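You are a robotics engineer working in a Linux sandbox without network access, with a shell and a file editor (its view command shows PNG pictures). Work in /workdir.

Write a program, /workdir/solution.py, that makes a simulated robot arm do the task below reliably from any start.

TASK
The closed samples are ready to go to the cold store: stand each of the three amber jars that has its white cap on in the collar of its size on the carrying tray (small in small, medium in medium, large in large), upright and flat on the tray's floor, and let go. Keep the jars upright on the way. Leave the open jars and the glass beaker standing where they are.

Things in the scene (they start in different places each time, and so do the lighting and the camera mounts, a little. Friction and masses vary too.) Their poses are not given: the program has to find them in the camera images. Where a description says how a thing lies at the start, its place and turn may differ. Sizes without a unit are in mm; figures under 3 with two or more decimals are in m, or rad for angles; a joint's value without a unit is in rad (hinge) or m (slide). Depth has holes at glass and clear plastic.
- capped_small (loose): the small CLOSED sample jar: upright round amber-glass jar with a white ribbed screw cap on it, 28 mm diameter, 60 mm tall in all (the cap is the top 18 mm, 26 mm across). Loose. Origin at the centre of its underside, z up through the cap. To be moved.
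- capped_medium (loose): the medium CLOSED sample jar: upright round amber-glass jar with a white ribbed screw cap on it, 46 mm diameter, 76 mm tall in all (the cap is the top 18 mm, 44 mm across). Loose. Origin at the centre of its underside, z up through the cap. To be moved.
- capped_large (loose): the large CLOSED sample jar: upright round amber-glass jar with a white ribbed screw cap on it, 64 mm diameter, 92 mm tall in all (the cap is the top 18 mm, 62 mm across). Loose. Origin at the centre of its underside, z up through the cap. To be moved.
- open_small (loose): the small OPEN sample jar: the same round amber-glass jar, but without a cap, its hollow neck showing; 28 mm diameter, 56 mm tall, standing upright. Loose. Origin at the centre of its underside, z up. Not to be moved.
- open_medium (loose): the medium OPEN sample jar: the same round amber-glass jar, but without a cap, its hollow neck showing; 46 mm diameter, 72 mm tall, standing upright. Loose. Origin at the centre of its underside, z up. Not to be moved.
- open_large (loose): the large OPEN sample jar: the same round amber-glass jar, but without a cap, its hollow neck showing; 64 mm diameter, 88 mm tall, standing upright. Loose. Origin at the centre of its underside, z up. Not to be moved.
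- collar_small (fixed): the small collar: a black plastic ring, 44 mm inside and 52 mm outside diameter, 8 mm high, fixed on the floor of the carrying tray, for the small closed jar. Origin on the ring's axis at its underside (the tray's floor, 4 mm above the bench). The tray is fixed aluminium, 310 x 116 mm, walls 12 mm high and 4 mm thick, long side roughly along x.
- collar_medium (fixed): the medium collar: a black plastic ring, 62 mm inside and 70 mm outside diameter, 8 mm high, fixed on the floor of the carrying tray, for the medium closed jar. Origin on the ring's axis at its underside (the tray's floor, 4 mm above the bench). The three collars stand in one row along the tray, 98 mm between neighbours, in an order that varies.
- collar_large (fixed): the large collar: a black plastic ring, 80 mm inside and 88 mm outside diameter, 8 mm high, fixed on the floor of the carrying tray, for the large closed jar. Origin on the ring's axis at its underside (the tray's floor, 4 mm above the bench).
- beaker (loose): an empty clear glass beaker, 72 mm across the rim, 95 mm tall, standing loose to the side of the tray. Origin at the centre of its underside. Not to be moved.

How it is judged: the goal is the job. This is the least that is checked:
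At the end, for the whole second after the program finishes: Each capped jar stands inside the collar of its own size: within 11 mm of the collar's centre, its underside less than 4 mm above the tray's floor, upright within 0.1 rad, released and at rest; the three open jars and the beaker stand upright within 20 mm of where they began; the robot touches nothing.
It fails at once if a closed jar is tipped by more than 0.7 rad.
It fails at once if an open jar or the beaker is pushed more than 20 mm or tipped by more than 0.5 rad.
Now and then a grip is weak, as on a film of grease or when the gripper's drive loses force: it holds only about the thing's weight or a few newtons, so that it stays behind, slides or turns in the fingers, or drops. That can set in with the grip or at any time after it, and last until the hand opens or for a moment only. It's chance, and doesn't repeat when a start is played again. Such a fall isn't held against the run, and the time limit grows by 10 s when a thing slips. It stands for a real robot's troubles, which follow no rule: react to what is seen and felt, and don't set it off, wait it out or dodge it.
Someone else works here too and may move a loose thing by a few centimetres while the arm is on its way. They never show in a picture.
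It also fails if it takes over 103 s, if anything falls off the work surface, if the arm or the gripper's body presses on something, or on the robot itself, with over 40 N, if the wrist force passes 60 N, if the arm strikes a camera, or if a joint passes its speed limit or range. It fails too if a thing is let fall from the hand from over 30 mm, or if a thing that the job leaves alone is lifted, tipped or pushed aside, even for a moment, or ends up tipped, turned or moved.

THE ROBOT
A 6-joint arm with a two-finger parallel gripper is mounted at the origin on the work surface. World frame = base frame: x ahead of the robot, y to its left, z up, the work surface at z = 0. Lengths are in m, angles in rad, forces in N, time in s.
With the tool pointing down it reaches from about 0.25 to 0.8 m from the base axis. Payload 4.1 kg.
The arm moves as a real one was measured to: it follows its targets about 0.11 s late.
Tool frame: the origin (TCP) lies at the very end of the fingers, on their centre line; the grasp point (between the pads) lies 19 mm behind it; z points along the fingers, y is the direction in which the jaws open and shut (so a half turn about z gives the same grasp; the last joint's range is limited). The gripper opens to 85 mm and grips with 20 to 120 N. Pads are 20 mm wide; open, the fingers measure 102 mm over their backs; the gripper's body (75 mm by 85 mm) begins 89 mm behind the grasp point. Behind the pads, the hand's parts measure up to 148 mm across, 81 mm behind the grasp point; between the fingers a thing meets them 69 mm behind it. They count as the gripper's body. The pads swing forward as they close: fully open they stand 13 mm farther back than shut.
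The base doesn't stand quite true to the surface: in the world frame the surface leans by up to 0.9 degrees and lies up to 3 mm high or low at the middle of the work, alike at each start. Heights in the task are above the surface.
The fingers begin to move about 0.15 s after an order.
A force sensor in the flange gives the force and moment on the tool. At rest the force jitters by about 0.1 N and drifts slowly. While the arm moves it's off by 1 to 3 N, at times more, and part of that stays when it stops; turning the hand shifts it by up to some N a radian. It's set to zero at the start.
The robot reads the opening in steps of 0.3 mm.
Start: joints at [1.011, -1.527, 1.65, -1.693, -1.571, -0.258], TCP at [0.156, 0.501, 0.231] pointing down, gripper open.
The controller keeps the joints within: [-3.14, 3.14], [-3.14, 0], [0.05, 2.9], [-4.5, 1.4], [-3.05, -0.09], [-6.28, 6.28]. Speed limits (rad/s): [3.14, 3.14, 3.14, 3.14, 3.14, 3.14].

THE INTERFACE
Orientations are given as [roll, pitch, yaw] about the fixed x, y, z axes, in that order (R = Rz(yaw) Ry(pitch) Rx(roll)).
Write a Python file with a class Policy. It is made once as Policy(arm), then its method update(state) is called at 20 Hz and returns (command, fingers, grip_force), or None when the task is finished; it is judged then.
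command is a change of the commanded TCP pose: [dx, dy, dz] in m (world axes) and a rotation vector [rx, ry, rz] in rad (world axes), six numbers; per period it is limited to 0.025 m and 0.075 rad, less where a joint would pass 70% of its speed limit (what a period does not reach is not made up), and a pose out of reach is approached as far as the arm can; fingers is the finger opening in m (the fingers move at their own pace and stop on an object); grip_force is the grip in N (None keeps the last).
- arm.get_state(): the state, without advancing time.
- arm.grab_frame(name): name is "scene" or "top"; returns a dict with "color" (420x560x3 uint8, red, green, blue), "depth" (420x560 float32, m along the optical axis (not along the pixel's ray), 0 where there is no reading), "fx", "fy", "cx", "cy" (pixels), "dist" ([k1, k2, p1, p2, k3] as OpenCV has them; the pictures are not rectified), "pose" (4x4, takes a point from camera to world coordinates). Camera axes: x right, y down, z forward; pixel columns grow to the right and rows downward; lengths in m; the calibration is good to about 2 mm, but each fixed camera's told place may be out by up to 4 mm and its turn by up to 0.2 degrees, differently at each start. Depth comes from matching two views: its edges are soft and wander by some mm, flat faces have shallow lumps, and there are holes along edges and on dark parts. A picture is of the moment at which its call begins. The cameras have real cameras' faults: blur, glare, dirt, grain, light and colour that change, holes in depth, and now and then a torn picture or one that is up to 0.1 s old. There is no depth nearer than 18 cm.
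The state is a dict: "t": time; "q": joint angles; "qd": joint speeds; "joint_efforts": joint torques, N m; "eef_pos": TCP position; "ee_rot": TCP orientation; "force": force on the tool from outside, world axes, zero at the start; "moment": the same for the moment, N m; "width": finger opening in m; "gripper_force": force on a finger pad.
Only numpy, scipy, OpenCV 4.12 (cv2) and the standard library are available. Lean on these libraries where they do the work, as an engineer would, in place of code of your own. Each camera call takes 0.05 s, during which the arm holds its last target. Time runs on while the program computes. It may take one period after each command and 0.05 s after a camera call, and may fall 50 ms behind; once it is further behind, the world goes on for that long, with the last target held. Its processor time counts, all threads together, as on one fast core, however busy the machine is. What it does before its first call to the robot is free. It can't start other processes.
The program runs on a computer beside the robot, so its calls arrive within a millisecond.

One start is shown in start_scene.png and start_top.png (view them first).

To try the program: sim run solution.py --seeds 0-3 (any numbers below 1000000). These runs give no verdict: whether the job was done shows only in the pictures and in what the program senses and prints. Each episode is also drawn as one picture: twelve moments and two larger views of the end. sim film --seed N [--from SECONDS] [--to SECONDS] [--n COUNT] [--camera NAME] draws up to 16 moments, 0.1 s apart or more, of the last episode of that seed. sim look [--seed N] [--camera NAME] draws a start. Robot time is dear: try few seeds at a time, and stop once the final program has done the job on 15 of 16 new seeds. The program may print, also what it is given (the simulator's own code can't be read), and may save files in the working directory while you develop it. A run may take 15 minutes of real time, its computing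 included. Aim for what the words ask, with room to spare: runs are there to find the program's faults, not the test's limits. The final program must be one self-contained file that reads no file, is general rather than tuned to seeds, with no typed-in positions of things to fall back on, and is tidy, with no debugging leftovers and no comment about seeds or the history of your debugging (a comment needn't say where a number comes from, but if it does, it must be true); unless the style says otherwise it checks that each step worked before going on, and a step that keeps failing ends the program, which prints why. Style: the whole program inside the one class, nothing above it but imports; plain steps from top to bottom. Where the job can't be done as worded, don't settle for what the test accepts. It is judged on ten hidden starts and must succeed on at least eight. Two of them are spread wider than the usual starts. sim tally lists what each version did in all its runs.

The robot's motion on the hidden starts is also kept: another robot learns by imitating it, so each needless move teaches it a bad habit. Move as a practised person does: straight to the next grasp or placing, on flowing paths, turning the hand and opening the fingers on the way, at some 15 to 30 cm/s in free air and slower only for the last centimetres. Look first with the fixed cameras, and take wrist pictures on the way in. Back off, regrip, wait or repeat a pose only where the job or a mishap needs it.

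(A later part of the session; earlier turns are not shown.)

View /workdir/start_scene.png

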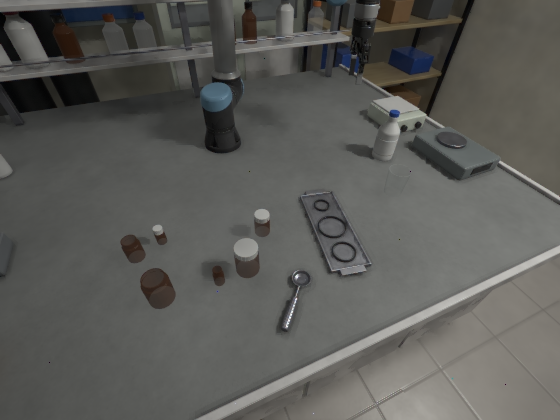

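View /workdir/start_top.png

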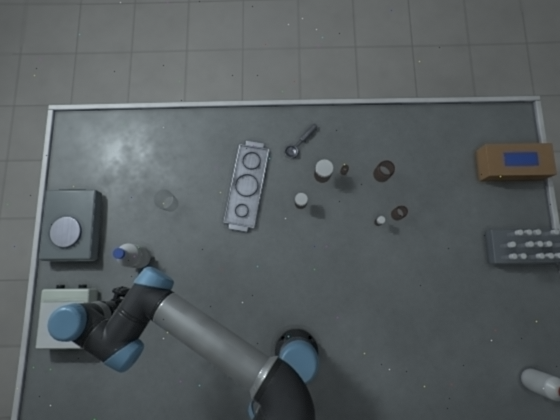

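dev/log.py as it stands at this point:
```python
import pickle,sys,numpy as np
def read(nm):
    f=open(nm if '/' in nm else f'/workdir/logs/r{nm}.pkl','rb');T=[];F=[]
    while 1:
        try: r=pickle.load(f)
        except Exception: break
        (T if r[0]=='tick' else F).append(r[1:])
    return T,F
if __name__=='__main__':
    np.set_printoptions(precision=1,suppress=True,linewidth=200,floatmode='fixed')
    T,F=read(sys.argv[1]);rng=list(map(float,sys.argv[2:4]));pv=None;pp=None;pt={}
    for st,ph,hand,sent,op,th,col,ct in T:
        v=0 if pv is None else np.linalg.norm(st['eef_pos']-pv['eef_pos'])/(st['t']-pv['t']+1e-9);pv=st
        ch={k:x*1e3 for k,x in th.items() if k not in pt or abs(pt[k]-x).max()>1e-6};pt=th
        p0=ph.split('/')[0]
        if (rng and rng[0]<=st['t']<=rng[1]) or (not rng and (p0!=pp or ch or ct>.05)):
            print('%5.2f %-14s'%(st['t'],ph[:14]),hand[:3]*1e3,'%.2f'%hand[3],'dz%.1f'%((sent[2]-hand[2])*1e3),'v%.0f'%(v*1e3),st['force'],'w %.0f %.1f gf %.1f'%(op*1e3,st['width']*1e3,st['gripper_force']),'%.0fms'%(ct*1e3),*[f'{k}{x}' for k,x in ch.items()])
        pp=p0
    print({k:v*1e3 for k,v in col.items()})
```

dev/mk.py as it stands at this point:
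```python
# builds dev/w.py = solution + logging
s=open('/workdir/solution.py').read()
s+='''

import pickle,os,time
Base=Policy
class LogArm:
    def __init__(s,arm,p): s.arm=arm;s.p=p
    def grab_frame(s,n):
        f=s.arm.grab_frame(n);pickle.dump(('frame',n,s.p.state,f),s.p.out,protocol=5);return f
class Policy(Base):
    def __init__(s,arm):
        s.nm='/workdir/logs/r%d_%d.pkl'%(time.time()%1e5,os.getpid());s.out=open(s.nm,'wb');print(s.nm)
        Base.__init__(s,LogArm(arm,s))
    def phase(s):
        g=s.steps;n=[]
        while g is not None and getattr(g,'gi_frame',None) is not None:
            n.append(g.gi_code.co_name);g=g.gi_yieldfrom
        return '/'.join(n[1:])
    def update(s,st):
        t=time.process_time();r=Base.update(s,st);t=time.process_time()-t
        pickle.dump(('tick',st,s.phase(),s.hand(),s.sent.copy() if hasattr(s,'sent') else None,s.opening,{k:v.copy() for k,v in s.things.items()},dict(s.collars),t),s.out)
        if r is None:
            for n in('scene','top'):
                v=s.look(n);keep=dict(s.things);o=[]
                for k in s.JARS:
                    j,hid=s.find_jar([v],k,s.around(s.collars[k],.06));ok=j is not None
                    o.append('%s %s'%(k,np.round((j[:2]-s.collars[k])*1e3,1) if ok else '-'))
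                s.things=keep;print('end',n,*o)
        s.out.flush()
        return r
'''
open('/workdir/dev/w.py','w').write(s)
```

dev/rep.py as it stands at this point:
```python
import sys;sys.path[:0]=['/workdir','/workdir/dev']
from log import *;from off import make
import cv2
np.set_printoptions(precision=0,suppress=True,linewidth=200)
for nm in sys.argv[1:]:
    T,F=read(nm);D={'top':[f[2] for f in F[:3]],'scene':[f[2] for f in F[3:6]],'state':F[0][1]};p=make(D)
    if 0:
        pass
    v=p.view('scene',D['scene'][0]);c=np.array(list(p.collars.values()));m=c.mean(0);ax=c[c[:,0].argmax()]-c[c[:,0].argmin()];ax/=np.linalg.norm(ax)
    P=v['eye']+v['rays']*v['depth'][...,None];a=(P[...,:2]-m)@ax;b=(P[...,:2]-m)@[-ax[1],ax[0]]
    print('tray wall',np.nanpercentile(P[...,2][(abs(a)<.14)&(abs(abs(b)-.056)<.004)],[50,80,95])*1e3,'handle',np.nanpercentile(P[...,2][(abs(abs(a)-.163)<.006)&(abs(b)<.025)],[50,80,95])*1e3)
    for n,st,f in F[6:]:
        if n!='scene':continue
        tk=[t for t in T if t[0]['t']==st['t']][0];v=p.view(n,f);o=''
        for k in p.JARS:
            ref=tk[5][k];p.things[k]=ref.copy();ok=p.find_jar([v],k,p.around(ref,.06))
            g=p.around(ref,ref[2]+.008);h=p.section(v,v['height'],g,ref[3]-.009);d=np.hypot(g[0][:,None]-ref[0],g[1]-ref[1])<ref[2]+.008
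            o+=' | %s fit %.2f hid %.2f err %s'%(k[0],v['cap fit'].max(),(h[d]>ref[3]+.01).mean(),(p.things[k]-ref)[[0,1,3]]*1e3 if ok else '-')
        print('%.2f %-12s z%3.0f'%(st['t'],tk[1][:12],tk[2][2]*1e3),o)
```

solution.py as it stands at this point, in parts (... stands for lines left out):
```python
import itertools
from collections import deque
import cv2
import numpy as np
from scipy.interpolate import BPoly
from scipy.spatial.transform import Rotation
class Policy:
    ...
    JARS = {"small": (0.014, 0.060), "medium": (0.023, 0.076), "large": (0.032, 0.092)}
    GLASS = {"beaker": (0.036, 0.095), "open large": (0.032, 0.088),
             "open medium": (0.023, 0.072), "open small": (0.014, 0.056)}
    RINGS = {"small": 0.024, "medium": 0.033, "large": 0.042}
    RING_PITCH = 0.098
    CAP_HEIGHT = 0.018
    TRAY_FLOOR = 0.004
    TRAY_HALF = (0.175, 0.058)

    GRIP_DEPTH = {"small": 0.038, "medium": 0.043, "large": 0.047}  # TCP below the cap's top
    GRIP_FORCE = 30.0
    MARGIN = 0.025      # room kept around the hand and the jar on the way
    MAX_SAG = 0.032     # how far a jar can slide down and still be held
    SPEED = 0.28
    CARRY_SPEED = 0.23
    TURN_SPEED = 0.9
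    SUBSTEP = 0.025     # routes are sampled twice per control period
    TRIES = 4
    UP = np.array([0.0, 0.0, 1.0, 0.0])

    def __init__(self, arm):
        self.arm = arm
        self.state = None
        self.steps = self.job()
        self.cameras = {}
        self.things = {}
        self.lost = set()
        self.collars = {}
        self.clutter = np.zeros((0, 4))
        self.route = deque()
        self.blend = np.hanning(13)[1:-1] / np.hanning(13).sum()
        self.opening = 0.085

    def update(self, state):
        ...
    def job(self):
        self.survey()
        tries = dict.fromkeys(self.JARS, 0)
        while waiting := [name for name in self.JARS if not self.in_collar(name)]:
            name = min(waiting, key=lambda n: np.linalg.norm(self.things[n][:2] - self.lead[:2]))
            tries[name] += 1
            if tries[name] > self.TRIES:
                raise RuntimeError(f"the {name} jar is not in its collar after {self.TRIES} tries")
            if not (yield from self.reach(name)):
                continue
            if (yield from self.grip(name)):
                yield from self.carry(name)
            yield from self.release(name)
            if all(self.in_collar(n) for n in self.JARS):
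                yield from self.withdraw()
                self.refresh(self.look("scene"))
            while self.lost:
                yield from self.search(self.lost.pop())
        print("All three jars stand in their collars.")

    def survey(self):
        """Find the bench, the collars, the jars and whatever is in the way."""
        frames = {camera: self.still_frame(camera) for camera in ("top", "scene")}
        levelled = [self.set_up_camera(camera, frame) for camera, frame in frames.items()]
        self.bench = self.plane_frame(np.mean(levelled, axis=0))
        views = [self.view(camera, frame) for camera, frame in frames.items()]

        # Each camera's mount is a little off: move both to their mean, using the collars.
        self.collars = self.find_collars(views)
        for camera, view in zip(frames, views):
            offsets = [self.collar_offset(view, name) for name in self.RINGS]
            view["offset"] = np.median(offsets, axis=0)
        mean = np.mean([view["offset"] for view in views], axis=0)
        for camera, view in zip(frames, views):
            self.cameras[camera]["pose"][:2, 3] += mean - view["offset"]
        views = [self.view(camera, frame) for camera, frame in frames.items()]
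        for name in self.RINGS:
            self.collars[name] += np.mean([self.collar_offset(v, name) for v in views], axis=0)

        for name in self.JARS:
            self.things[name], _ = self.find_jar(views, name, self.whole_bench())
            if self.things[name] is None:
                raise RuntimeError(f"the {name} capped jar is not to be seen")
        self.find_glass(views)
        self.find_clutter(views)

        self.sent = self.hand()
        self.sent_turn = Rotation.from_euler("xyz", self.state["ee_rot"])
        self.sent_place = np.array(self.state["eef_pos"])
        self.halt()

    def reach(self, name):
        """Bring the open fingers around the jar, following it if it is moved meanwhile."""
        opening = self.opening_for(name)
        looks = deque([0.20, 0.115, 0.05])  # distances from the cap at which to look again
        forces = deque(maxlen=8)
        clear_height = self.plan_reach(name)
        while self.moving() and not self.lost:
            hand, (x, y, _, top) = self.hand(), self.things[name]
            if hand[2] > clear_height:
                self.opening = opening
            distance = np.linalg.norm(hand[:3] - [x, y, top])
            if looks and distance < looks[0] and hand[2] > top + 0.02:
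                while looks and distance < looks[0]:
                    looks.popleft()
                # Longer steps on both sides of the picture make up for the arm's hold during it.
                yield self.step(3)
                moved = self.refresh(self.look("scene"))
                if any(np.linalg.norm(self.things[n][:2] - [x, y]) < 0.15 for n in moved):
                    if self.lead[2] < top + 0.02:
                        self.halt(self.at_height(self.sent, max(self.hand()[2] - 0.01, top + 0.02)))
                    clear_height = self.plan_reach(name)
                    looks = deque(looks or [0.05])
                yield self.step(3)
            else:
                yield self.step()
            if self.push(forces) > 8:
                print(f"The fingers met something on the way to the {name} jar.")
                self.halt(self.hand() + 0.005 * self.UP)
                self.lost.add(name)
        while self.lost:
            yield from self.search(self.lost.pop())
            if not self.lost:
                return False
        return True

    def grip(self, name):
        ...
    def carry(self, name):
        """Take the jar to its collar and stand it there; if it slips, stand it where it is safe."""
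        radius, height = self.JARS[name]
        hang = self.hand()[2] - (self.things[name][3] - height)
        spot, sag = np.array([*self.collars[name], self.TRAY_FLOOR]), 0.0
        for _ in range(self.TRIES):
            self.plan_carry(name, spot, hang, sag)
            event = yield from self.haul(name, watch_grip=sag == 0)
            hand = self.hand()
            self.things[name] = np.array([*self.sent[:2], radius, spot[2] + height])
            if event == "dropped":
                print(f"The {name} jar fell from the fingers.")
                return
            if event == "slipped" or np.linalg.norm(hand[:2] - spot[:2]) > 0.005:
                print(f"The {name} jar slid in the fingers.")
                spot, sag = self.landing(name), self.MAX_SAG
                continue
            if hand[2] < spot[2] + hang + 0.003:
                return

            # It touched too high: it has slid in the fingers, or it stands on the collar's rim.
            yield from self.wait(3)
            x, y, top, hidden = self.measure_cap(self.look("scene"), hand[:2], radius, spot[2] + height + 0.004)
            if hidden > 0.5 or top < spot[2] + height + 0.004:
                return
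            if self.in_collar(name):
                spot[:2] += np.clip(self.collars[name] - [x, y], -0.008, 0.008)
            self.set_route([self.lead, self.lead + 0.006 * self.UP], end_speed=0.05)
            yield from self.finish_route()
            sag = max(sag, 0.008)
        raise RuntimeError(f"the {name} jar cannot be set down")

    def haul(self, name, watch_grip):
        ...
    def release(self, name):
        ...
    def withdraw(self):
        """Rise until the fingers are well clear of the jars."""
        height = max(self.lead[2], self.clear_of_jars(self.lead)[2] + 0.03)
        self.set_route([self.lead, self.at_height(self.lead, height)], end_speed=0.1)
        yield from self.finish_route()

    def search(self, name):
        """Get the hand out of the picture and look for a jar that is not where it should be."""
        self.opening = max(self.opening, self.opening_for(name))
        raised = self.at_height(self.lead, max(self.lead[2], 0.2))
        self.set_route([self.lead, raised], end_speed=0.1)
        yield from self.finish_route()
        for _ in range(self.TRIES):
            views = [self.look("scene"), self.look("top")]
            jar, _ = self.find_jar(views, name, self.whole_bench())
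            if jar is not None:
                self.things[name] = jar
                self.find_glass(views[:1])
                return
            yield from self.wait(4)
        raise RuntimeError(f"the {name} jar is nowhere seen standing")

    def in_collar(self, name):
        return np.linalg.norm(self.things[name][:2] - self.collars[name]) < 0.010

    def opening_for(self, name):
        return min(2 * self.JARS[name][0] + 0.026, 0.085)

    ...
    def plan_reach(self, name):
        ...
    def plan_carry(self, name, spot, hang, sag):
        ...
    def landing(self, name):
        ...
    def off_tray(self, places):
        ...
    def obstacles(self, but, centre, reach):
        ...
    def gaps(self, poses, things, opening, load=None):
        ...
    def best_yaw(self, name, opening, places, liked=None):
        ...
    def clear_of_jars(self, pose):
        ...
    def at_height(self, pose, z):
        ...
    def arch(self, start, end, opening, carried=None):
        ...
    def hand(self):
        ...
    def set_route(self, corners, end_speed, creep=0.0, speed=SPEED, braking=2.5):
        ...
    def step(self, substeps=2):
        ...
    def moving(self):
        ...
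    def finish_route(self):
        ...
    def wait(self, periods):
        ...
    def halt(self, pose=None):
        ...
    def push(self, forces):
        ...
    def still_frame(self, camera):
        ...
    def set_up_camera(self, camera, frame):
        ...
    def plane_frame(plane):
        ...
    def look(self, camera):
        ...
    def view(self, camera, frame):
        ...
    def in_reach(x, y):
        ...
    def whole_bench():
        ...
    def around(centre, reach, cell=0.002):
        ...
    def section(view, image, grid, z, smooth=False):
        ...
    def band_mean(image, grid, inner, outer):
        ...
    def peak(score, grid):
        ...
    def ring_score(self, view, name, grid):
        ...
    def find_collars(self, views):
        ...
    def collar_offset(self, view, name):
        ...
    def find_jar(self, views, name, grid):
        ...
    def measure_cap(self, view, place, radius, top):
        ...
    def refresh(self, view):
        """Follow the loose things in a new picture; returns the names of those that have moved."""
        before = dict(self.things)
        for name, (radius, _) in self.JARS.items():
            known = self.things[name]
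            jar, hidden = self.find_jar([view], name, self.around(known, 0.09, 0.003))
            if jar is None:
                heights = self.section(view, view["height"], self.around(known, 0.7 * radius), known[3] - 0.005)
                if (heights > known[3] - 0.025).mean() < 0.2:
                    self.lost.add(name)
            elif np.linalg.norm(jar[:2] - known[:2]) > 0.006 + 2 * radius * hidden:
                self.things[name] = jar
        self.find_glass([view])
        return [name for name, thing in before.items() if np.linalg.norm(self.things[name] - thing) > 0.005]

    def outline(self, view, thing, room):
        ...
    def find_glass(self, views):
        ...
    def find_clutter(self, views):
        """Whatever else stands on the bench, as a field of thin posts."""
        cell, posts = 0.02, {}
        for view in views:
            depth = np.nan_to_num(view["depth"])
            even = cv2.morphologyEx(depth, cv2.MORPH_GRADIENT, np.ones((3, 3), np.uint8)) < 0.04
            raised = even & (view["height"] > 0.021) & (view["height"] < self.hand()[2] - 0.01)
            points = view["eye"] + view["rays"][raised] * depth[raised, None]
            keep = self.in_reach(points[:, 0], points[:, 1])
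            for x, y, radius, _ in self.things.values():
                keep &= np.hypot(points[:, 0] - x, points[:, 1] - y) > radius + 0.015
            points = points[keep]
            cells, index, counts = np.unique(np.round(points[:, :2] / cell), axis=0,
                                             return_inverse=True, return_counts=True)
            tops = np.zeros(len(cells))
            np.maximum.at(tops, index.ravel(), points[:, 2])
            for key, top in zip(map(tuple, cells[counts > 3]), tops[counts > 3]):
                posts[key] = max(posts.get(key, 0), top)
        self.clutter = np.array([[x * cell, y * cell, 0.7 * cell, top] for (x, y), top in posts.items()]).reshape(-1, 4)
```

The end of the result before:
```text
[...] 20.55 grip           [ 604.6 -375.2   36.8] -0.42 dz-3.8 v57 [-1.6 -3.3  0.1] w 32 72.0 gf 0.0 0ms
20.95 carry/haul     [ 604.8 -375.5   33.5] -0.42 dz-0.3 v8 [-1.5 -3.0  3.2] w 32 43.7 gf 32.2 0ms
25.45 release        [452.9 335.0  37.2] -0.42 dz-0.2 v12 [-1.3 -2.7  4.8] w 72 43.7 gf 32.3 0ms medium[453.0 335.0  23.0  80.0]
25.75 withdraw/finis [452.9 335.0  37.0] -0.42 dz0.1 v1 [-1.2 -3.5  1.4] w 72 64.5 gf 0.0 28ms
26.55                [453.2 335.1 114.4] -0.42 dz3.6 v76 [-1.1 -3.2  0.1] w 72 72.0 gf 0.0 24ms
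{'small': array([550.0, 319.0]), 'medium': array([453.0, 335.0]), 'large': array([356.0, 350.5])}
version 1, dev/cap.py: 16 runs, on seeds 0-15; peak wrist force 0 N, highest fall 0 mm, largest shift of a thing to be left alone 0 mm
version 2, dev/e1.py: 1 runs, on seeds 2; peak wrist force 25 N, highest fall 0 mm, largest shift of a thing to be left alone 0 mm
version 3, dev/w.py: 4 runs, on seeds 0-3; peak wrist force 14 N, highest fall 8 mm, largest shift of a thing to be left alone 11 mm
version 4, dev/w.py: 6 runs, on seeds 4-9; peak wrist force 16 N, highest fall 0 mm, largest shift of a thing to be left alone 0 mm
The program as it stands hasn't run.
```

```bash
cd /workdir; python3 - <<'E'
s=open('solution.py').read()
def rep(a,b):
    global s
    assert s.count(a)==1,(s.count(a),a)
    s=s.replace(a,b)
a=s.index("        while waiting :=");b=s.index("    def survey(self):")
s=s[:a]+'''        while waiting := self.waiting():
            name = min(waiting, key=lambda n: np.linalg.norm(self.things[n][:2] - self.lead[:2]))
            tries[name] += 1
            if tries[name] > self.TRIES:
                raise RuntimeError(f"the {name} jar is not in its collar after {self.TRIES} tries")
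            if (yield from self.reach(name)):
                if (yield from self.grip(name)):
                    yield from self.carry(name)
                yield from self.release(name)
            if not self.waiting():
                yield from self.withdraw()
            while self.lost:
                yield from self.search(self.lost.pop())
        print("All three jars stand in their collars.")

'''+s[b:]
rep('''        while self.lost:
            yield from self.search(self.lost.pop())
            if not self.lost:
                return False
        return True
''','''        return not self.lost
''')
rep('''                print(f"The {name} jar fell from the fingers.")
''','''                print(f"The {name} jar fell from the fingers.")
                self.lost.add(name)
''')
rep('''            if hand[2] < spot[2] + hang + 0.003:
                return

            # It touched too high: it has slid in the fingers, or it stands on the collar's rim.
            yield from self.wait(3)
            x, y, top, hidden = self.measure_cap(self.look("scene"), hand[:2], radius, spot[2] + height + 0.004)
            if hidden > 0.5 or top < spot[2] + height + 0.004:
                return
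            if self.in_collar(name):
                spot[:2] += np.clip(self.collars[name] - [x, y], -0.008, 0.008)
            self.set_route([self.lead, self.lead + 0.006 * self.UP], end_speed=0.05)
            yield from self.finish_route()
            sag = max(sag, 0.008)
''','''            if hand[2] > spot[2] + hang + 0.003:
                # It touched too soon: it has slid in the fingers, or it stands on the collar's rim.
                yield from self.wait(3)
                too_high = spot[2] + height + 0.004
                x, y, top, hidden = self.measure_cap(self.look("scene"), hand[:2], radius, too_high)
                if top > too_high and hidden < 0.5:
                    print(f"The {name} jar is not yet down.")
                    if self.in_collar(name):
                        spot[:2] += np.clip(self.collars[name] - [x, y], -0.008, 0.008)
                    self.set_route([self.lead, self.lead + 0.006 * self.UP], end_speed=0.05)
                    yield from self.finish_route()
                    sag = max(sag, 0.008)
                    continue
            if self.in_collar(name):
                self.seated.add(name)
            return
''')
rep('''        hang = self.hand()[2] - (self.things[name][3] - height)
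''','''        hang = self.hand()[2] - (self.things[name][3] - height)
        self.seated.discard(name)
''')
rep('''        """Rise until the fingers are well clear of the jars."""
        height = max(self.lead[2], self.clear_of_jars(self.lead)[2] + 0.03)
        self.set_route([self.lead, self.at_height(self.lead, height)], end_speed=0.1)
        yield from self.finish_route()
''','''        """Rise well clear of the jars and check them once more."""
        self.set_route([self.lead, self.clear_of_jars(self.lead) + 0.03 * self.UP], end_speed=0.1)
        yield from self.finish_route()
        self.refresh(self.look("scene"))
''')
a=s.index("        raised = self.at_height(self.lead, max(self.lead[2], 0.2))");b=s.index("    def in_collar(")
s=s[:a]+'''        raised = self.at_height(self.lead, self.HIGH)
        aside = raised.copy()
        aside[:2] = Rotation.from_euler("z", 0.5).apply(raised[:3])[:2]
        for pose in (raised, aside):
            self.set_route([self.lead, pose], end_speed=0.1)
            yield from self.finish_route()
            views = [self.look("scene"), self.look("top")]
            jar, _ = self.find_jar(views, name, self.whole_bench())
            if jar is not None:
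                self.things[name] = jar
                return
        raise RuntimeError(f"the {name} jar is nowhere seen standing")

    def waiting(self):
        return [name for name in self.JARS if name not in self.seated or not self.in_collar(name)]

'''+s[b:]
rep('''                if (heights > known[3] - 0.025).mean() < 0.2:
                    self.lost.add(name)
            elif np.linalg.norm(jar[:2] - known[:2]) > 0.006 + 2 * radius * hidden:
                self.things[name] = jar
''','''                if (heights < known[3] - 0.025).mean() > 0.5:
                    self.lost.add(name)
            elif name in self.lost or np.linalg.norm(jar[:2] - known[:2]) > 0.006 + 2 * radius * hidden:
                self.things[name] = jar
                self.lost.discard(name)
''')
rep('''        self.lost = set()
''','''        self.seated = set()
        self.lost = set()
''')
rep('''    SPEED = 0.28
''','''    HIGH = 0.23         # above everything on the bench
    SPEED = 0.28
''')
rep('(view["height"] > 0.021)','(view["height"] > 0.012)')
rep("keep = self.in_reach(points[:, 0], points[:, 1])","keep = self.in_reach(points[:, 0], points[:, 1]) & (self.off_tray(points[:, :2]) > 0.01)")
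open('solution.py','w').write(s)
E
OMP_NUM_THREADS=1 python3 dev/off.py $(seq 0 15) | cut -c1-130
cat > dev/fault.py <<'E'
# builds dev/f.py = dev/w.py + injected faults
import sys
s=open('/workdir/dev/w.py').read()
s+='''
MODE=%r
Logged=Policy
class Policy(Logged):
    rng=np.random.default_rng();hit=set();weak=None;blind=None
    def carry(s,name):
        if name not in s.hit and MODE=='weak':
            s.hit.add(name);span=np.linalg.norm(s.things[name][:2]-s.collars[name])
            t0=s.state['t']+s.rng.uniform(0,span/.23+.7)
            s.weak=(t0,t0+s.rng.choice([.3,99]),2*s.JARS[name][0]-s.rng.uniform(.0002,.0016));print('FAULT',name,np.round(s.weak,4))
        yield from Logged.carry(s,name)
        s.weak=None
    def plan_carry(s,name,spot,hang,sag):
        if name not in s.hit and MODE=='rim':
            s.hit.add(name);a=s.rng.uniform(0,6.28);d=.0115*np.array([np.cos(a),np.sin(a)]);spot[:2]+=d;print('FAULT rim',name,d.round(4))
        Logged.plan_carry(s,name,spot,hang,sag)
    def in_collar(s,name):
        return np.linalg.norm(s.things[name][:2]-s.collars[name])<(.013 if MODE=='rim' else .01)
    def reach(s,name):
        if name not in s.hit and MODE=='late':
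            s.hit.add(name);a=s.rng.uniform(0,6.28);d=.025*np.array([np.cos(a),np.sin(a),0,0]);s.things[name]=s.things[name]+d;s.blind=name;print('FAULT late',name,d.round(3))
        return (yield from Logged.reach(s,name))
    def refresh(s,v):
        if s.blind and np.linalg.norm(s.hand()[:3]-s.things[s.blind][[0,1,3]])>.06: return []
        s.blind=None
        return Logged.refresh(s,v)
    def update(s,st):
        r=Logged.update(s,st)
        if r is not None and s.weak and s.weak[0]<=st['t']<s.weak[1]: r=(r[0],s.weak[2],r[2])
        return r
'''%sys.argv[1]
open('/workdir/dev/f.py','w').write(s)
E
python3 dev/mk.py; python3 dev/fault.py weak; sim run dev/f.py --seeds 20-23
```

View /workdir/pics/v.png

```text
0 t 0.26 0.012 0.011 7 True mind 64 gap 27 re [0. 0. 0. 0. 0. 0. 0.] tops [60. 76. 92.] clut 101 0.194 box [ 383. -284.] [676. -13
1 t 0.26 0.012 0.011 7 True mind 109 gap 72 re [0. 0. 0. 0. 0. 0. 0.] tops [60. 76. 92.] clut 90 0.193 box [ 344. -403.] [666. -52
2 t 0.27 0.013 0.011 7 True mind 83 gap 37 re [0. 0. 0. 0. 0. 0. 0.] tops [60. 76. 92.] clut 101 0.193 box [ 451. -390.] [655. -48
3 t 0.28 0.013 0.011 7 True mind 98 gap 43 re [0. 0. 0. 0. 0. 0. 0.] tops [60. 76. 92.] clut 92 0.191 box [ 438. -436.] [650. -21.
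4 t 0.28 0.016 0.011 7 True mind 114 gap 59 re [0. 0. 0. 0. 0. 0. 0.] tops [60. 76. 92.] clut 101 0.194 box [ 438. -379.] [641. -1
5 t 0.27 0.012 0.011 7 True mind 89 gap 34 re [0. 0. 0. 0. 0. 0. 0.] tops [60. 76. 92.] clut 103 0.194 box [ 385. -405.] [628. -64
6 t 0.26 0.015 0.011 7 True mind 90 gap 53 re [0. 0. 0. 0. 0. 0. 0.] tops [60. 76. 92.] clut 97 0.194 box [ 366. -349.] [656. -48.
7 t 0.29 0.014 0.012 7 True mind 101 gap 46 re [0. 0. 0. 0. 0. 0. 0.] tops [60. 76. 92.] clut 101 0.194 box [ 460. -427.] [688.  5
8 t 0.29 0.014 0.013 7 True mind 67 gap 30 re [0. 0. 0. 0. 0. 0. 0.] tops [60. 76. 92.] clut 102 0.193 box [ 437. -375.] [605. -33
9 t 0.28 0.014 0.012 7 True mind 102 gap 56 re [0. 0. 0. 0. 0. 0. 0.] tops [60. 76. 92.] clut 93 0.195 box [ 429. -342.] [ 636. -1
10 t 0.27 0.014 0.012 7 True mind 71 gap 34 re [0. 0. 0. 0. 0. 0. 0.] tops [60. 76. 92.] clut 98 0.193 box [ 425. -358.] [620. -15
11 t 0.28 0.015 0.013 7 True mind 81 gap 44 re [0. 0. 0. 0. 0. 0. 0.] tops [60. 76. 92.] clut 96 0.192 box [ 454. -423.] [668. -66
12 t 0.28 0.013 0.013 7 True mind 80 gap 38 re [0. 0. 0. 0. 0. 0. 0.] tops [60. 76. 92.] clut 99 0.193 box [ 436. -330.] [618. -45
13 t 0.27 0.014 0.013 7 True mind 95 gap 49 re [0. 0. 0. 0. 0. 0. 0.] tops [60. 76. 92.] clut 97 0.194 box [ 479. -433.] [676. -25
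14 t 0.26 0.013 0.011 7 True mind 86 gap 31 re [0. 0. 0. 0. 0. 0. 0.] tops [60. 76. 92.] clut 98 0.192 box [ 418. -340.] [661. -58
15 t 0.30 0.015 0.012 7 True mind 95 gap 49 re [0. 0. 0. 0. 0. 0. 0.] tops [60. 76. 92.] clut 101 0.195 box [ 420. -320.] [614.  8
seed 20: ran (34.01 s, 0.21 s of it while the program computed)
  peaks (forces smoothed over 0.04 s; joint_speed as a share of its limit): {'wrist_N': 17.19, 'joint_speed': 0.34}; upsets: ['capped_small was moved 26 mm at 2.6 s']
  printed:
    /workdir/logs/r17123_30236.pkl
    FAULT small [5.3442 5.6442 0.0272]
    The small jar slid in the fingers.
    FAULT large [1.644930e+01 1.154493e+02 6.280000e-02]
    The large jar slid in the fingers.
    FAULT medium [2.694140e+01 1.259414e+02 4.460000e-02]
    The medium jar slid in the fingers.
    All three jars stand in their collars.
    end scene small [-0.3 -2.3] medium [-1.5 -2.5] large [-0.2 -1.5]
    end top small [-0.  -4.4] medium - large [ 1.2 -3.2]
seed 21: ran (25.36 s, 0.21 s of it while the program computed)
  peaks (forces smoothed over 0.04 s; joint_speed as a share of its limit): {'wrist_N': 15.64, 'joint_speed': 0.28}
  printed:
    /workdir/logs/r17123_30238.pkl
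    FAULT large [6.6906 6.9906 0.0633]
    The large jar slid in the fingers.
    FAULT small [13.2853 13.5853  0.0276]
    The small jar slid in the fingers.
    FAULT medium [1.965580e+01 1.186558e+02 4.580000e-02]
    The medium jar slid in the fingers.
    All three jars stand in their collars.
    end scene small [-1.8  4.4] medium [1.5 3.3] large [5.2 9.6]
    end top small - medium - large -
seed 22: ran (29.3 s, 0.2 s of it while the program computed)
  peaks (forces smoothed over 0.04 s; joint_speed as a share of its limit): {'wrist_N': 22.21, 'joint_speed': 0.24}
  printed:
    /workdir/logs/r17123_30237.pkl
    FAULT small [4.185200e+00 1.031852e+02 2.750000e-02]
    The small jar slid in the fingers.
    FAULT medium [13.5432 13.8432  0.045 ]
    The medium jar slid in the fingers.
    FAULT large [25.9587 26.2587  0.0625]
    All three jars stand in their collars.
    end scene small [-2.2  0.4] medium [0.5 1.4] large [-0.7  0.8]
    end top small [ 2.8 -3.1] medium [ 2.4 -1.7] large -
seed 23: ran (30.52 s, 0.22 s of it while the program computed)
  peaks (forces smoothed over 0.04 s; joint_speed as a share of its limit): {'wrist_N': 13.06, 'joint_speed': 0.22}; upsets: ['capped_small was moved 27 mm at 3.3 s']
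  printed:
    /workdir/logs/r17123_30241.pkl
    FAULT medium [4.952700e+00 1.039527e+02 4.490000e-02]
    The medium jar slid in the fingers.
    FAULT small [1.469540e+01 1.136954e+02 2.690000e-02]
    The small jar slid in the fingers.
    Stopped at 29.1 s: the large jar is not in its collar after 4 tries
    end scene small [ 1.7 -1. ] medium [-1.1  1.8] large -
    end top small [ 4.6 -5.6] medium [ 1.  -1.2] large -
seed 20 drawn, picture: /workdir/pics/film_31_20.png
seed 21 drawn, picture: /workdir/pics/film_31_21.png
seed 22 drawn, picture: /workdir/pics/film_31_22.png
seed 23 drawn, picture: /workdir/pics/film_31_23.png
4 run
```

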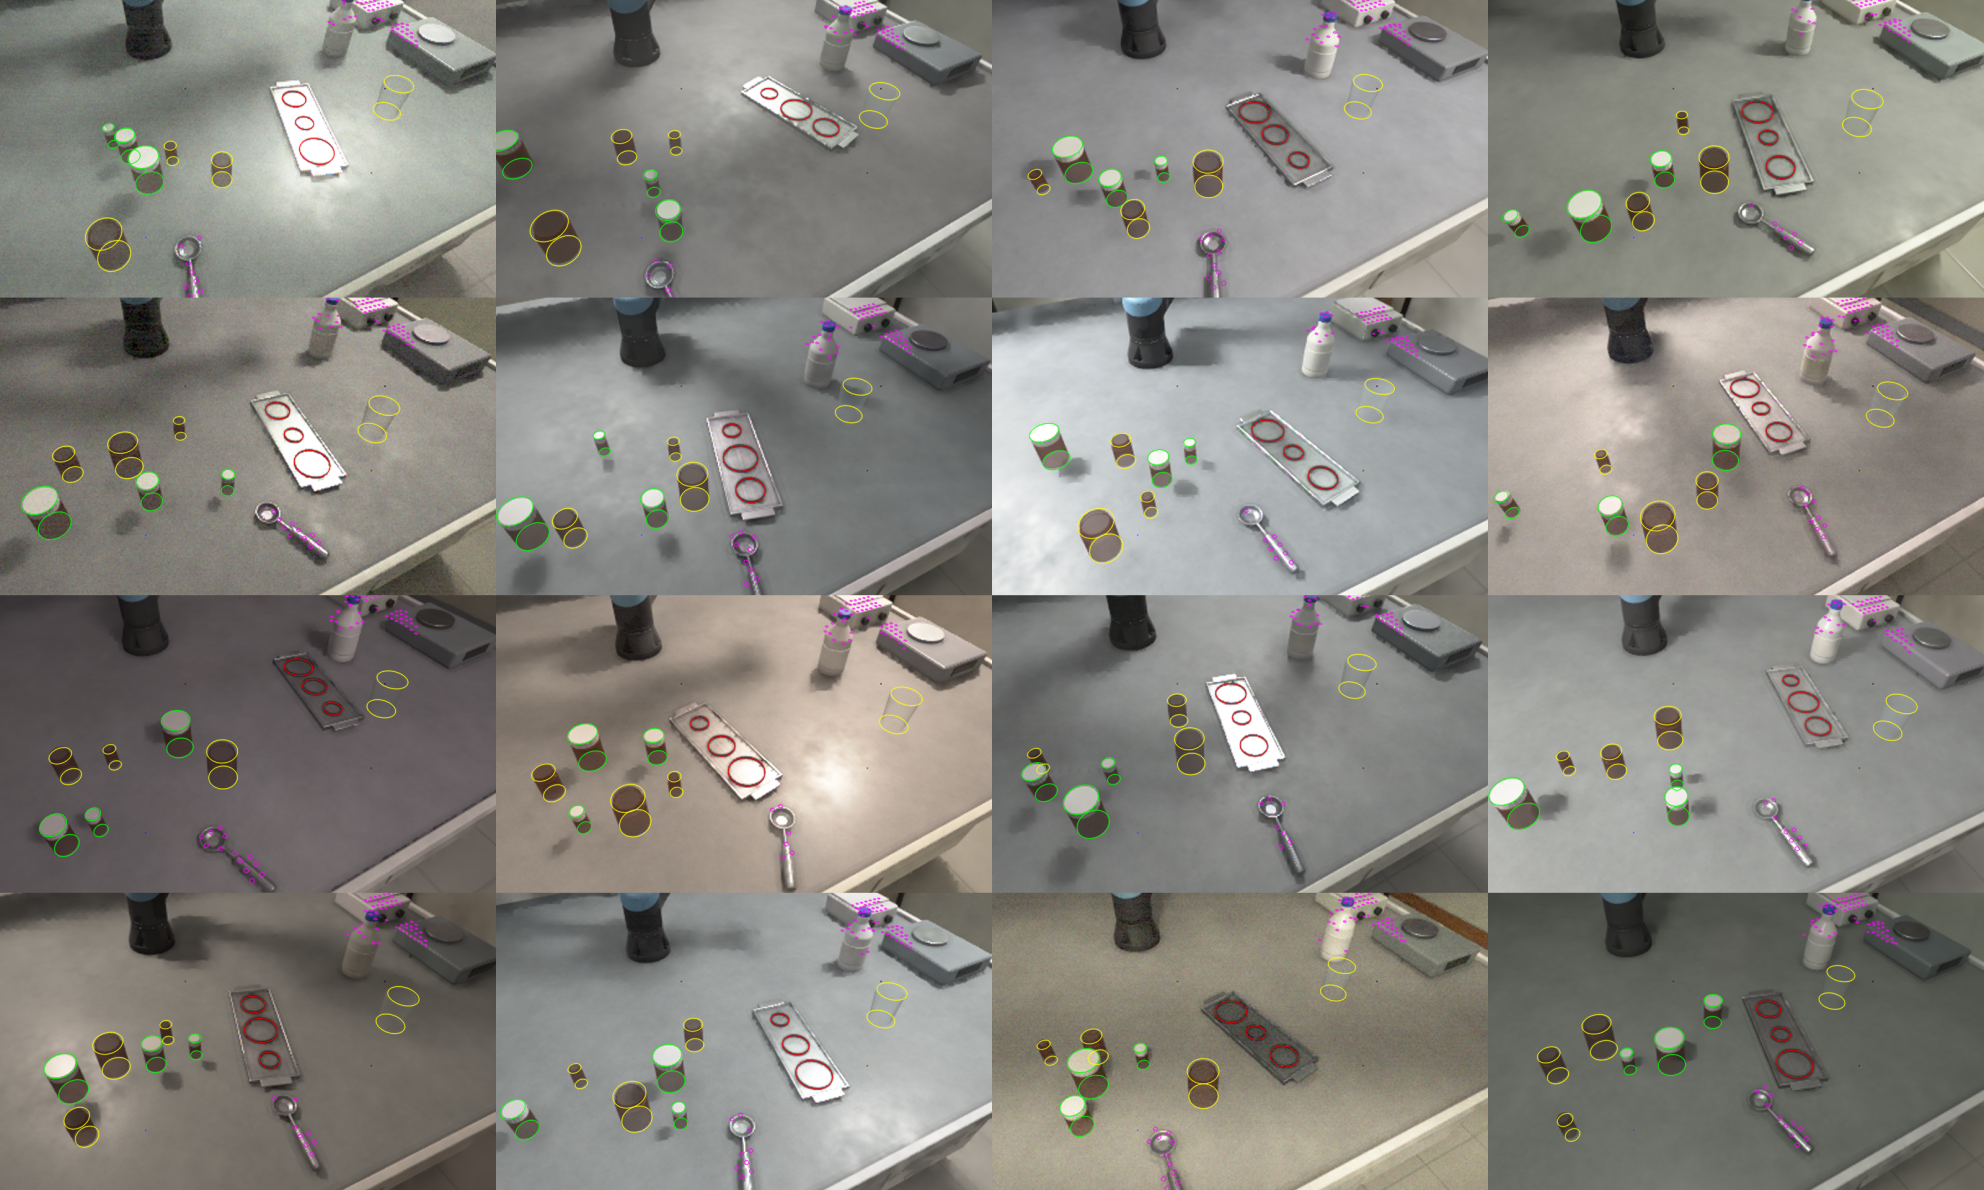

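```bash
cd /workdir; python3 dev/log.py 17123_30241;python3 dev/log.py 17123_30236;  sed -i 's/^    v=p.view(.scene.,D.*$//; /^    P=v/d; /tray wall/d' dev/rep.py; python3 - <<'E'
s=open('/workdir/dev/rep.py').read()
a=s.index("            ref=tk");b=s.index("        print('%.2f %-12s")
s=s[:a]+'''            ref=tk[5][k];j,hid=p.find_jar([v],k,p.around(ref,.09,.003))
            o+=' | %s hid %.2f err %s'%(k[0],hid,(j-ref)[[0,1]]*1e3 if j is not None else '-')
'''+s[b:]
open('/workdir/dev/rep.py','w').write(s)
E
python3 dev/rep.py 17123_30241
```

View /workdir/pics/film_31_23.png

```text
 0.00 reach/reach    [155.8 502.9 230.4] 1.27 dz-0.0 v0 [0.0 0.0 0.0] w 72 85.3 gf 0.0 364ms small[ 530.1 -277.9   14.0   60.0] medium[ 639.1 -158.9   23.0   76.0] large[ 502.1 -372.2   32.0   92.0] beaker[623.5 472.5  36.0  95.0] open large[ 668.0 -248.0   32.0   88.0] open medium[436.8 -21.6  23.0  72.0] open small[ 492.0 -184.0   14.0   56.0]
 3.52 reach/reach    [594.0 -96.6 141.2] -0.35 dz-15.8 v288 [-4.5 -4.6  1.0] w 72 72.0 gf 0.0 29ms small[ 549.3 -260.0   14.0   60.0]
 4.47 grip           [ 639.0 -158.9   35.8] -0.52 dz-2.8 v49 [-5.1 -5.3 -0.2] w 32 72.0 gf 0.0 0ms
 4.87 carry/carry/ha [ 639.4 -159.1   33.5] -0.52 dz-0.4 v9 [-4.4 -5.7  4.9] w 32 43.4 gf 32.2 1ms
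 5.17 carry/carry/ha [ 638.4 -158.0   41.9] -0.52 dz-0.0 v91 [-4.5 -6.8 -2.2] w 32 45.0 gf 12.3 3ms medium[ 635.9 -152.8   23.0   80.0]
 5.72 release        [ 635.9 -152.8   33.0] -0.52 dz-0.2 v17 [-5.8 -4.8 10.2] w 72 45.0 gf 12.4 0ms medium[ 635.9 -152.8   23.0   76.0]
 6.02 reach/reach    [ 636.0 -152.8   32.8] -0.52 dz-0.0 v0 [-5.1 -4.8  0.4] w 72 65.8 gf 0.0 28ms
 6.12 grip           [ 636.0 -152.8   32.8] -0.52 dz0.0 v0 [-4.8 -5.1  0.4] w 32 72.0 gf 0.0 0ms
 6.52 carry/carry/ha [ 636.2 -152.9   33.5] -0.52 dz-0.3 v9 [-3.9 -5.5  3.9] w 32 43.4 gf 32.5 0ms
10.22 release        [383.6 327.0  37.3] -0.52 dz-0.2 v10 [-5.1 -6.1 10.9] w 72 43.4 gf 33.1 0ms medium[383.5 327.0  23.0  80.0]
10.52 reach/reach    [383.6 327.0  37.1] -0.52 dz0.1 v0 [-3.9 -5.3 -0.1] w 72 64.5 gf 0.0 37ms
13.97 grip           [ 549.3 -260.0   25.2] -0.45 dz-3.2 v52 [-4.5 -5.8 -0.3] w 14 54.0 gf 0.0 0ms
14.42 carry/carry/ha [ 549.5 -260.2   22.3] -0.45 dz-0.2 v0 [-4.8 -5.3  3.1] w 14 25.2 gf 31.9 0ms
14.92 carry/carry/ha [ 550.7 -234.3   48.6] -0.45 dz-0.0 v201 [-4.2 -6.2  0.1] w 14 27.0 gf 11.3 4ms small[ 551.5 -211.3   14.0   64.0]
16.07 release        [ 551.7 -211.4   21.8] -0.45 dz-0.2 v17 [-5.4 -4.8 12.3] w 54 27.0 gf 11.5 0ms small[ 551.5 -211.3   14.0   60.0]
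16.37 reach/reach    [ 551.7 -211.4   21.6] -0.45 dz0.0 v1 [-4.0 -6.4 -0.1] w 54 47.8 gf 0.0 32ms
16.57 grip           [ 551.6 -211.3   21.7] -0.45 dz0.3 v1 [-3.7 -6.3 -0.2] w 14 54.0 gf 0.0 0ms
17.02 carry/carry/ha [ 551.8 -211.4   22.3] -0.45 dz-0.2 v0 [-3.4 -6.2  2.8] w 14 25.2 gf 31.9 0ms
20.52 release        [574.2 281.5  26.1] -0.45 dz-0.2 v8 [-5.7 -6.5  9.6] w 54 25.2 gf 32.3 0ms small[574.0 281.5  14.0  64.0]
20.82 reach/reach    [574.2 281.5  25.9] -0.45 dz0.1 v1 [-5.4 -5.9  1.1] w 54 46.3 gf 0.0 28ms
24.57 grip           [ 502.1 -372.2   47.3] -0.33 dz-2.3 v44 [-3.4 -5.7 -0.1] w 50 85.1 gf 0.0 0ms
24.62 release        [ 502.0 -372.1   45.9] -0.33 dz-0.9 v27 [-4.1 -6.2  0.0] w 85 85.1 gf 0.0 26ms large[ 504.2 -362.4   32.0   92.0]
24.72 reach/reach    [ 502.1 -372.2   45.1] -0.33 dz0.0 v8 [-3.4 -6.0  0.8] w 85 85.1 gf 0.0 27ms
26.02 grip           [ 504.2 -362.3   46.9] -0.34 dz-1.9 v40 [-4.1 -5.4 -0.4] w 50 85.1 gf 0.0 0ms
26.07 release        [ 504.2 -362.3   45.7] -0.34 dz-0.7 v23 [-3.8 -6.4 -0.5] w 85 85.1 gf 0.0 30ms large[ 499.0 -373.6   32.0   92.0]
26.17 reach/reach    [ 504.2 -362.3   45.1] -0.34 dz0.1 v7 [-4.2 -6.3 -0.1] w 85 85.1 gf 0.0 31ms
27.47 grip           [ 499.0 -373.5   47.2] -0.33 dz-2.2 v43 [-3.4 -5.3  0.2] w 50 85.1 gf 0.0 0ms
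27.52 release        [ 498.9 -373.5   45.9] -0.33 dz-0.9 v27 [-3.9 -5.4  0.3] w 85 85.1 gf 0.0 25ms large[ 503.5 -362.2   32.0   92.0]
27.62 reach/reach    [ 499.0 -373.6   45.1] -0.33 dz0.0 v8 [-4.5 -5.6 -0.0] w 85 85.1 gf 0.0 26ms
28.92 grip           [ 503.4 -362.1   47.2] -0.34 dz-2.2 v43 [-3.7 -5.8  0.2] w 50 85.1 gf 0.0 0ms
28.97 release        [ 503.4 -362.1   45.9] -0.34 dz-0.9 v26 [-4.2 -5.3 -0.6] w 85 85.1 gf 0.0 27ms large[ 498.6 -375.2   32.0   92.0]
29.07                [ 503.4 -362.1   45.1] -0.34 dz-0.1 v8 [-3.6 -5.3  0.2] w 85 85.1 gf 0.0 25ms
{'small': array([574.0, 281.5]), 'medium': array([383.5, 327.0]), 'large': array([479.0, 304.5])}
 0.00 reach/reach    [155.8 502.4 229.5] 1.27 dz-0.0 v0 [0.0 0.0 0.0] w 54 85.3 gf 0.0 360ms small[516.8 -86.0  14.0  60.0] medium[ 465.2 -304.7   23.0   76.0] large[ 633.3 -220.9   32.0   92.0] beaker[542.0 464.8  36.0  95.0] open large[436.8 -77.6  32.0  88.0] open medium[ 522.0 -400.0   23.0   72.0] open small[ 604.0 -308.0   14.0   56.0]
 2.81 reach/reach    [442.8  35.4 163.5] -0.12 dz-11.9 v284 [ 4.6 -0.5  1.5] w 54 54.0 gf 0.0 31ms small[494.1 -70.2  14.0  60.0]
 4.06 grip           [494.0 -70.2  25.8] 0.04 dz-3.8 v58 [ 5.8 -1.7  0.2] w 14 54.0 gf 0.0 0ms
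 4.51 carry/carry/ha [494.3 -70.3  22.3] 0.04 dz-0.2 v0 [ 5.7 -1.8  5.0] w 14 25.2 gf 31.2 2ms
 5.56 carry/carry/ha [499.7  78.8  55.9] 0.04 dz0.1 v230 [ 5.2 -2.0  0.6] w 14 27.2 gf 8.8 2ms small[500.3 102.9  14.0  64.0]
 7.46 release        [500.3  96.9  22.6] 0.04 dz-0.2 v26 [ 1.1 -0.9 16.5] w 54 25.2 gf 33.6 0ms small[500.3  96.9  14.0  60.0]
 7.76 reach/reach    [500.3  96.9  22.4] 0.04 dz-0.0 v1 [ 5.1 -1.5  0.3] w 54 46.0 gf 0.0 25ms small[503.1  90.4  14.0  60.0]
 8.16 grip           [502.5  91.9  22.1] 0.04 dz-0.1 v28 [ 5.9 -1.0  0.7] w 14 54.0 gf 0.0 0ms
 8.21 release        [502.8  91.0  22.0] 0.04 dz-0.0 v18 [ 5.3 -1.4  0.4] w 54 54.0 gf 0.0 29ms small[502.0 100.2  14.0  60.0]
 8.31 reach/reach    [503.1  90.5  22.0] 0.04 dz0.1 v6 [ 4.2 -1.5  0.4] w 54 54.0 gf 0.0 24ms
 9.11 reach/reach    [502.8  93.8  81.2] -0.18 dz0.9 v19 [ 6.1 -2.9  0.3] w 54 54.0 gf 0.0 31ms small[500.9  91.7  14.0  60.0]
10.26 grip           [500.8  91.7  24.0] -0.59 dz-2.0 v39 [ 6.2 -5.3  0.4] w 14 54.0 gf 0.0 0ms
10.71 carry/carry/ha [501.2  91.7  22.3] -0.59 dz-0.2 v0 [ 5.7 -4.4  4.9] w 14 25.2 gf 32.0 0ms
12.46 release        [503.3 177.0  26.3] -0.59 dz-0.2 v9 [ 3.2 -4.8 12.2] w 54 25.2 gf 32.6 1ms small[503.0 177.0  14.0  64.0]
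12.76 reach/reach    [503.3 177.0  26.1] -0.59 dz0.1 v1 [ 5.2 -4.3  0.5] w 54 46.0 gf 0.0 25ms
15.66 grip           [ 633.3 -220.9   48.2] -0.39 dz-3.2 v53 [ 6.9 -3.7 -0.0] w 50 85.1 gf 0.0 0ms
16.06 carry/carry/ha [ 633.7 -221.2   45.7] -0.39 dz-0.6 v1 [ 6.3 -3.5  7.2] w 50 61.4 gf 34.8 0ms
16.66 carry/carry/ha [ 609.9 -180.1   75.4] -0.39 dz-0.0 v226 [ 6.5 -3.4 -1.4] w 50 63.0 gf 14.5 2ms large[ 597.9 -159.4   32.0   96.0]
17.91 release        [ 597.9 -159.4   45.3] -0.39 dz-0.2 v19 [ 4.6 -3.5 11.4] w 85 63.0 gf 14.8 0ms large[ 597.9 -159.4   32.0   92.0]
18.21 reach/reach    [ 597.9 -159.4   45.1] -0.39 dz-0.0 v0 [ 5.8 -3.6  0.5] w 85 83.5 gf 0.0 25ms
18.31 grip           [ 597.9 -159.4   45.1] -0.39 dz-0.0 v0 [ 5.9 -3.4  0.7] w 50 85.1 gf 0.0 0ms
18.71 carry/carry/ha [ 598.4 -159.7   45.7] -0.39 dz-0.5 v1 [ 5.9 -3.7  7.7] w 50 61.4 gf 34.1 0ms
21.66 release        [404.9 175.5  50.3] -0.39 dz-0.2 v12 [ 4.0 -4.0  9.6] w 85 61.4 gf 34.3 0ms large[405.0 175.5  32.0  96.0]
21.96 reach/reach    [404.9 175.5  50.1] -0.39 dz0.1 v0 [ 5.9 -3.6  0.9] w 85 82.5 gf 0.0 27ms
25.01 grip           [ 465.1 -304.7   35.7] -0.33 dz-2.7 v48 [ 5.6 -3.9 -0.0] w 32 72.0 gf 0.0 0ms
25.41 carry/carry/ha [ 465.4 -305.0   33.5] -0.33 dz-0.3 v10 [ 6.2 -3.8  5.7] w 32 43.4 gf 31.6 0ms
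27.16 carry/carry/ha [549.6  -4.7  67.0] -0.33 dz-0.0 v230 [ 6.3 -3.1 -1.3] w 32 44.7 gf 14.6 3ms medium[556.1  18.6  23.0  80.0]
28.51 release        [556.0  18.7  33.6] -0.33 dz-0.2 v25 [ 2.7 -1.7 17.1] w 72 44.7 gf 15.5 0ms medium[556.1  18.6  23.0  76.0]
28.81 reach/reach    [556.0  18.7  33.4] -0.33 dz-0.0 v1 [ 5.8 -3.0  0.9] w 72 65.5 gf 0.0 29ms
29.01 grip           [556.0  18.7  33.4] -0.33 dz-0.3 v1 [ 5.8 -3.0  0.9] w 32 72.0 gf 0.0 0ms
29.41 carry/carry/ha [556.5  18.6  33.5] -0.33 dz-0.3 v10 [ 5.9 -3.0  5.9] w 32 43.4 gf 31.7 0ms
31.46 release        [601.0 178.5  37.7] -0.33 dz-0.2 v9 [ 4.9 -4.2  7.7] w 72 43.4 gf 31.8 0ms medium[601.0 178.5  23.0  80.0]
31.76 withdraw/finis [601.0 178.5  37.5] -0.33 dz0.1 v0 [ 6.9 -4.4  0.4] w 72 64.2 gf 0.0 22ms
32.56                [601.3 178.5 114.5] -0.33 dz3.5 v74 [ 6.4 -3.2  0.2] w 72 72.0 gf 0.0 22ms
{'small': array([503.0, 177.0]), 'medium': array([601.0, 178.5]), 'large': array([405.0, 175.5])}
3.22 reach/reach  z155  | s hid 0.00 err [-1.  2.] | m hid 0.00 err [-2.  2.] | l hid 0.00 err [-1.  2.]
3.52 reach/reach  z141  | s hid 0.00 err [-0. -0.] | m hid 0.00 err [-2.  2.] | l hid 0.00 err [-1.  2.]
3.82 reach/reach  z111  | s hid 0.00 err [ 0. -0.] | m hid 0.00 err [-2.  2.] | l hid 0.00 err [-1.  2.]
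4.52 grip         z 34  | s hid 0.00 err [2. 0.] | m hid 0.00 err [-2.  2.] | l hid 0.00 err [-1.  2.]
6.02 reach/reach  z 33  | s hid 0.00 err [2. 1.] | m hid 0.01 err [-3.  0.] | l hid 0.00 err [-1.  2.]
6.17 grip         z 33  | s hid 0.00 err [1. 0.] | m hid 0.00 err [-3.  0.] | l hid 0.00 err [-1.  2.]
10.52 reach/reach  z 37  | s hid 0.00 err [1. 1.] | m hid 0.00 err [-1.  1.] | l hid 0.00 err [-1.  2.]
12.72 reach/reach  z125  | s hid 0.00 err [ 1. -0.] | m hid 0.00 err [-1.  1.] | l hid 0.00 err [-1.  2.]
13.07 reach/reach  z118  | s hid 0.00 err [-0.  0.] | m hid 0.00 err [-2.  1.] | l hid 0.00 err [-1.  2.]
13.37 reach/reach  z 93  | s hid 0.00 err [1. 0.] | m hid 0.00 err [1. 1.] | l hid 0.00 err [-2.  2.]
14.02 grip         z 23  | s hid 0.00 err [1. 2.] | m hid 0.00 err [-2.  1.] | l hid 0.00 err [-1.  2.]
16.37 reach/reach  z 22  | s hid 0.00 err [1. 1.] | m hid 0.00 err [-2.  0.] | l hid 0.00 err [-1.  2.]
16.62 grip         z 22  | s hid 0.00 err [ 2. -0.] | m hid 0.00 err [-1.  2.] | l hid 0.00 err [-1.  2.]
20.82 reach/reach  z 26  | s hid 0.00 err [ 1. -4.] | m hid 0.00 err [0. 0.] | l hid 0.00 err [-1.  2.]
23.27 reach/reach  z156  | s hid 0.00 err [ 2. -1.] | m hid 0.00 err [-0.  2.] | l hid 0.00 err [-2.  2.]
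23.57 reach/reach  z151  | s hid 0.00 err [ 1. -1.] | m hid 0.00 err [-0.  1.] | l hid 0.00 err [-1.  2.]
23.87 reach/reach  z130  | s hid 0.00 err [ 3. -2.] | m hid 0.00 err [-1.  2.] | l hid 0.00 err [-2.  2.]
24.62 release      z 46  | s hid 0.00 err [ 2. -0.] | m hid 0.00 err [-1.  2.] | l hid 0.06 err [-0.  0.]
24.72 reach/reach  z 45  | s hid 0.00 err [ 2. -2.] | m hid 0.00 err [-1.  2.] | l hid 0.04 err [-2. -6.]
26.07 release      z 46  | s hid 0.00 err [ 2. -2.] | m hid 0.00 err [0. 2.] | l hid 0.00 err [ 0. -0.]
26.17 reach/reach  z 45  | s hid 0.00 err [ 2. -1.] | m hid 0.00 err [-0.  2.] | l hid 0.00 err [ 0. -0.]
27.52 release      z 46  | s hid 0.00 err [ 2. -1.] | m hid 0.00 err [-0.  2.] | l hid 0.07 err [ 0. -0.]
27.62 reach/reach  z 45  | s hid 0.00 err [ 2. -1.] | m hid 0.00 err [-2.  2.] | l hid 0.07 err [1. 0.]
28.97 release      z 46  | s hid 0.00 err [ 3. -1.] | m hid 0.00 err [-2.  2.] | l hid 0.00 err [-0. -0.]
29.07              z 45  | s hid 0.00 err [ 2. -2.] | m hid 0.00 err [-2.  1.] | l hid 0.00 err [ 0. -0.]
29.07              z 45  | s hid 0.00 err [ 2. -1.] | m hid 0.00 err [-1.  2.] | l hid 0.00 err [0. 2.]
```

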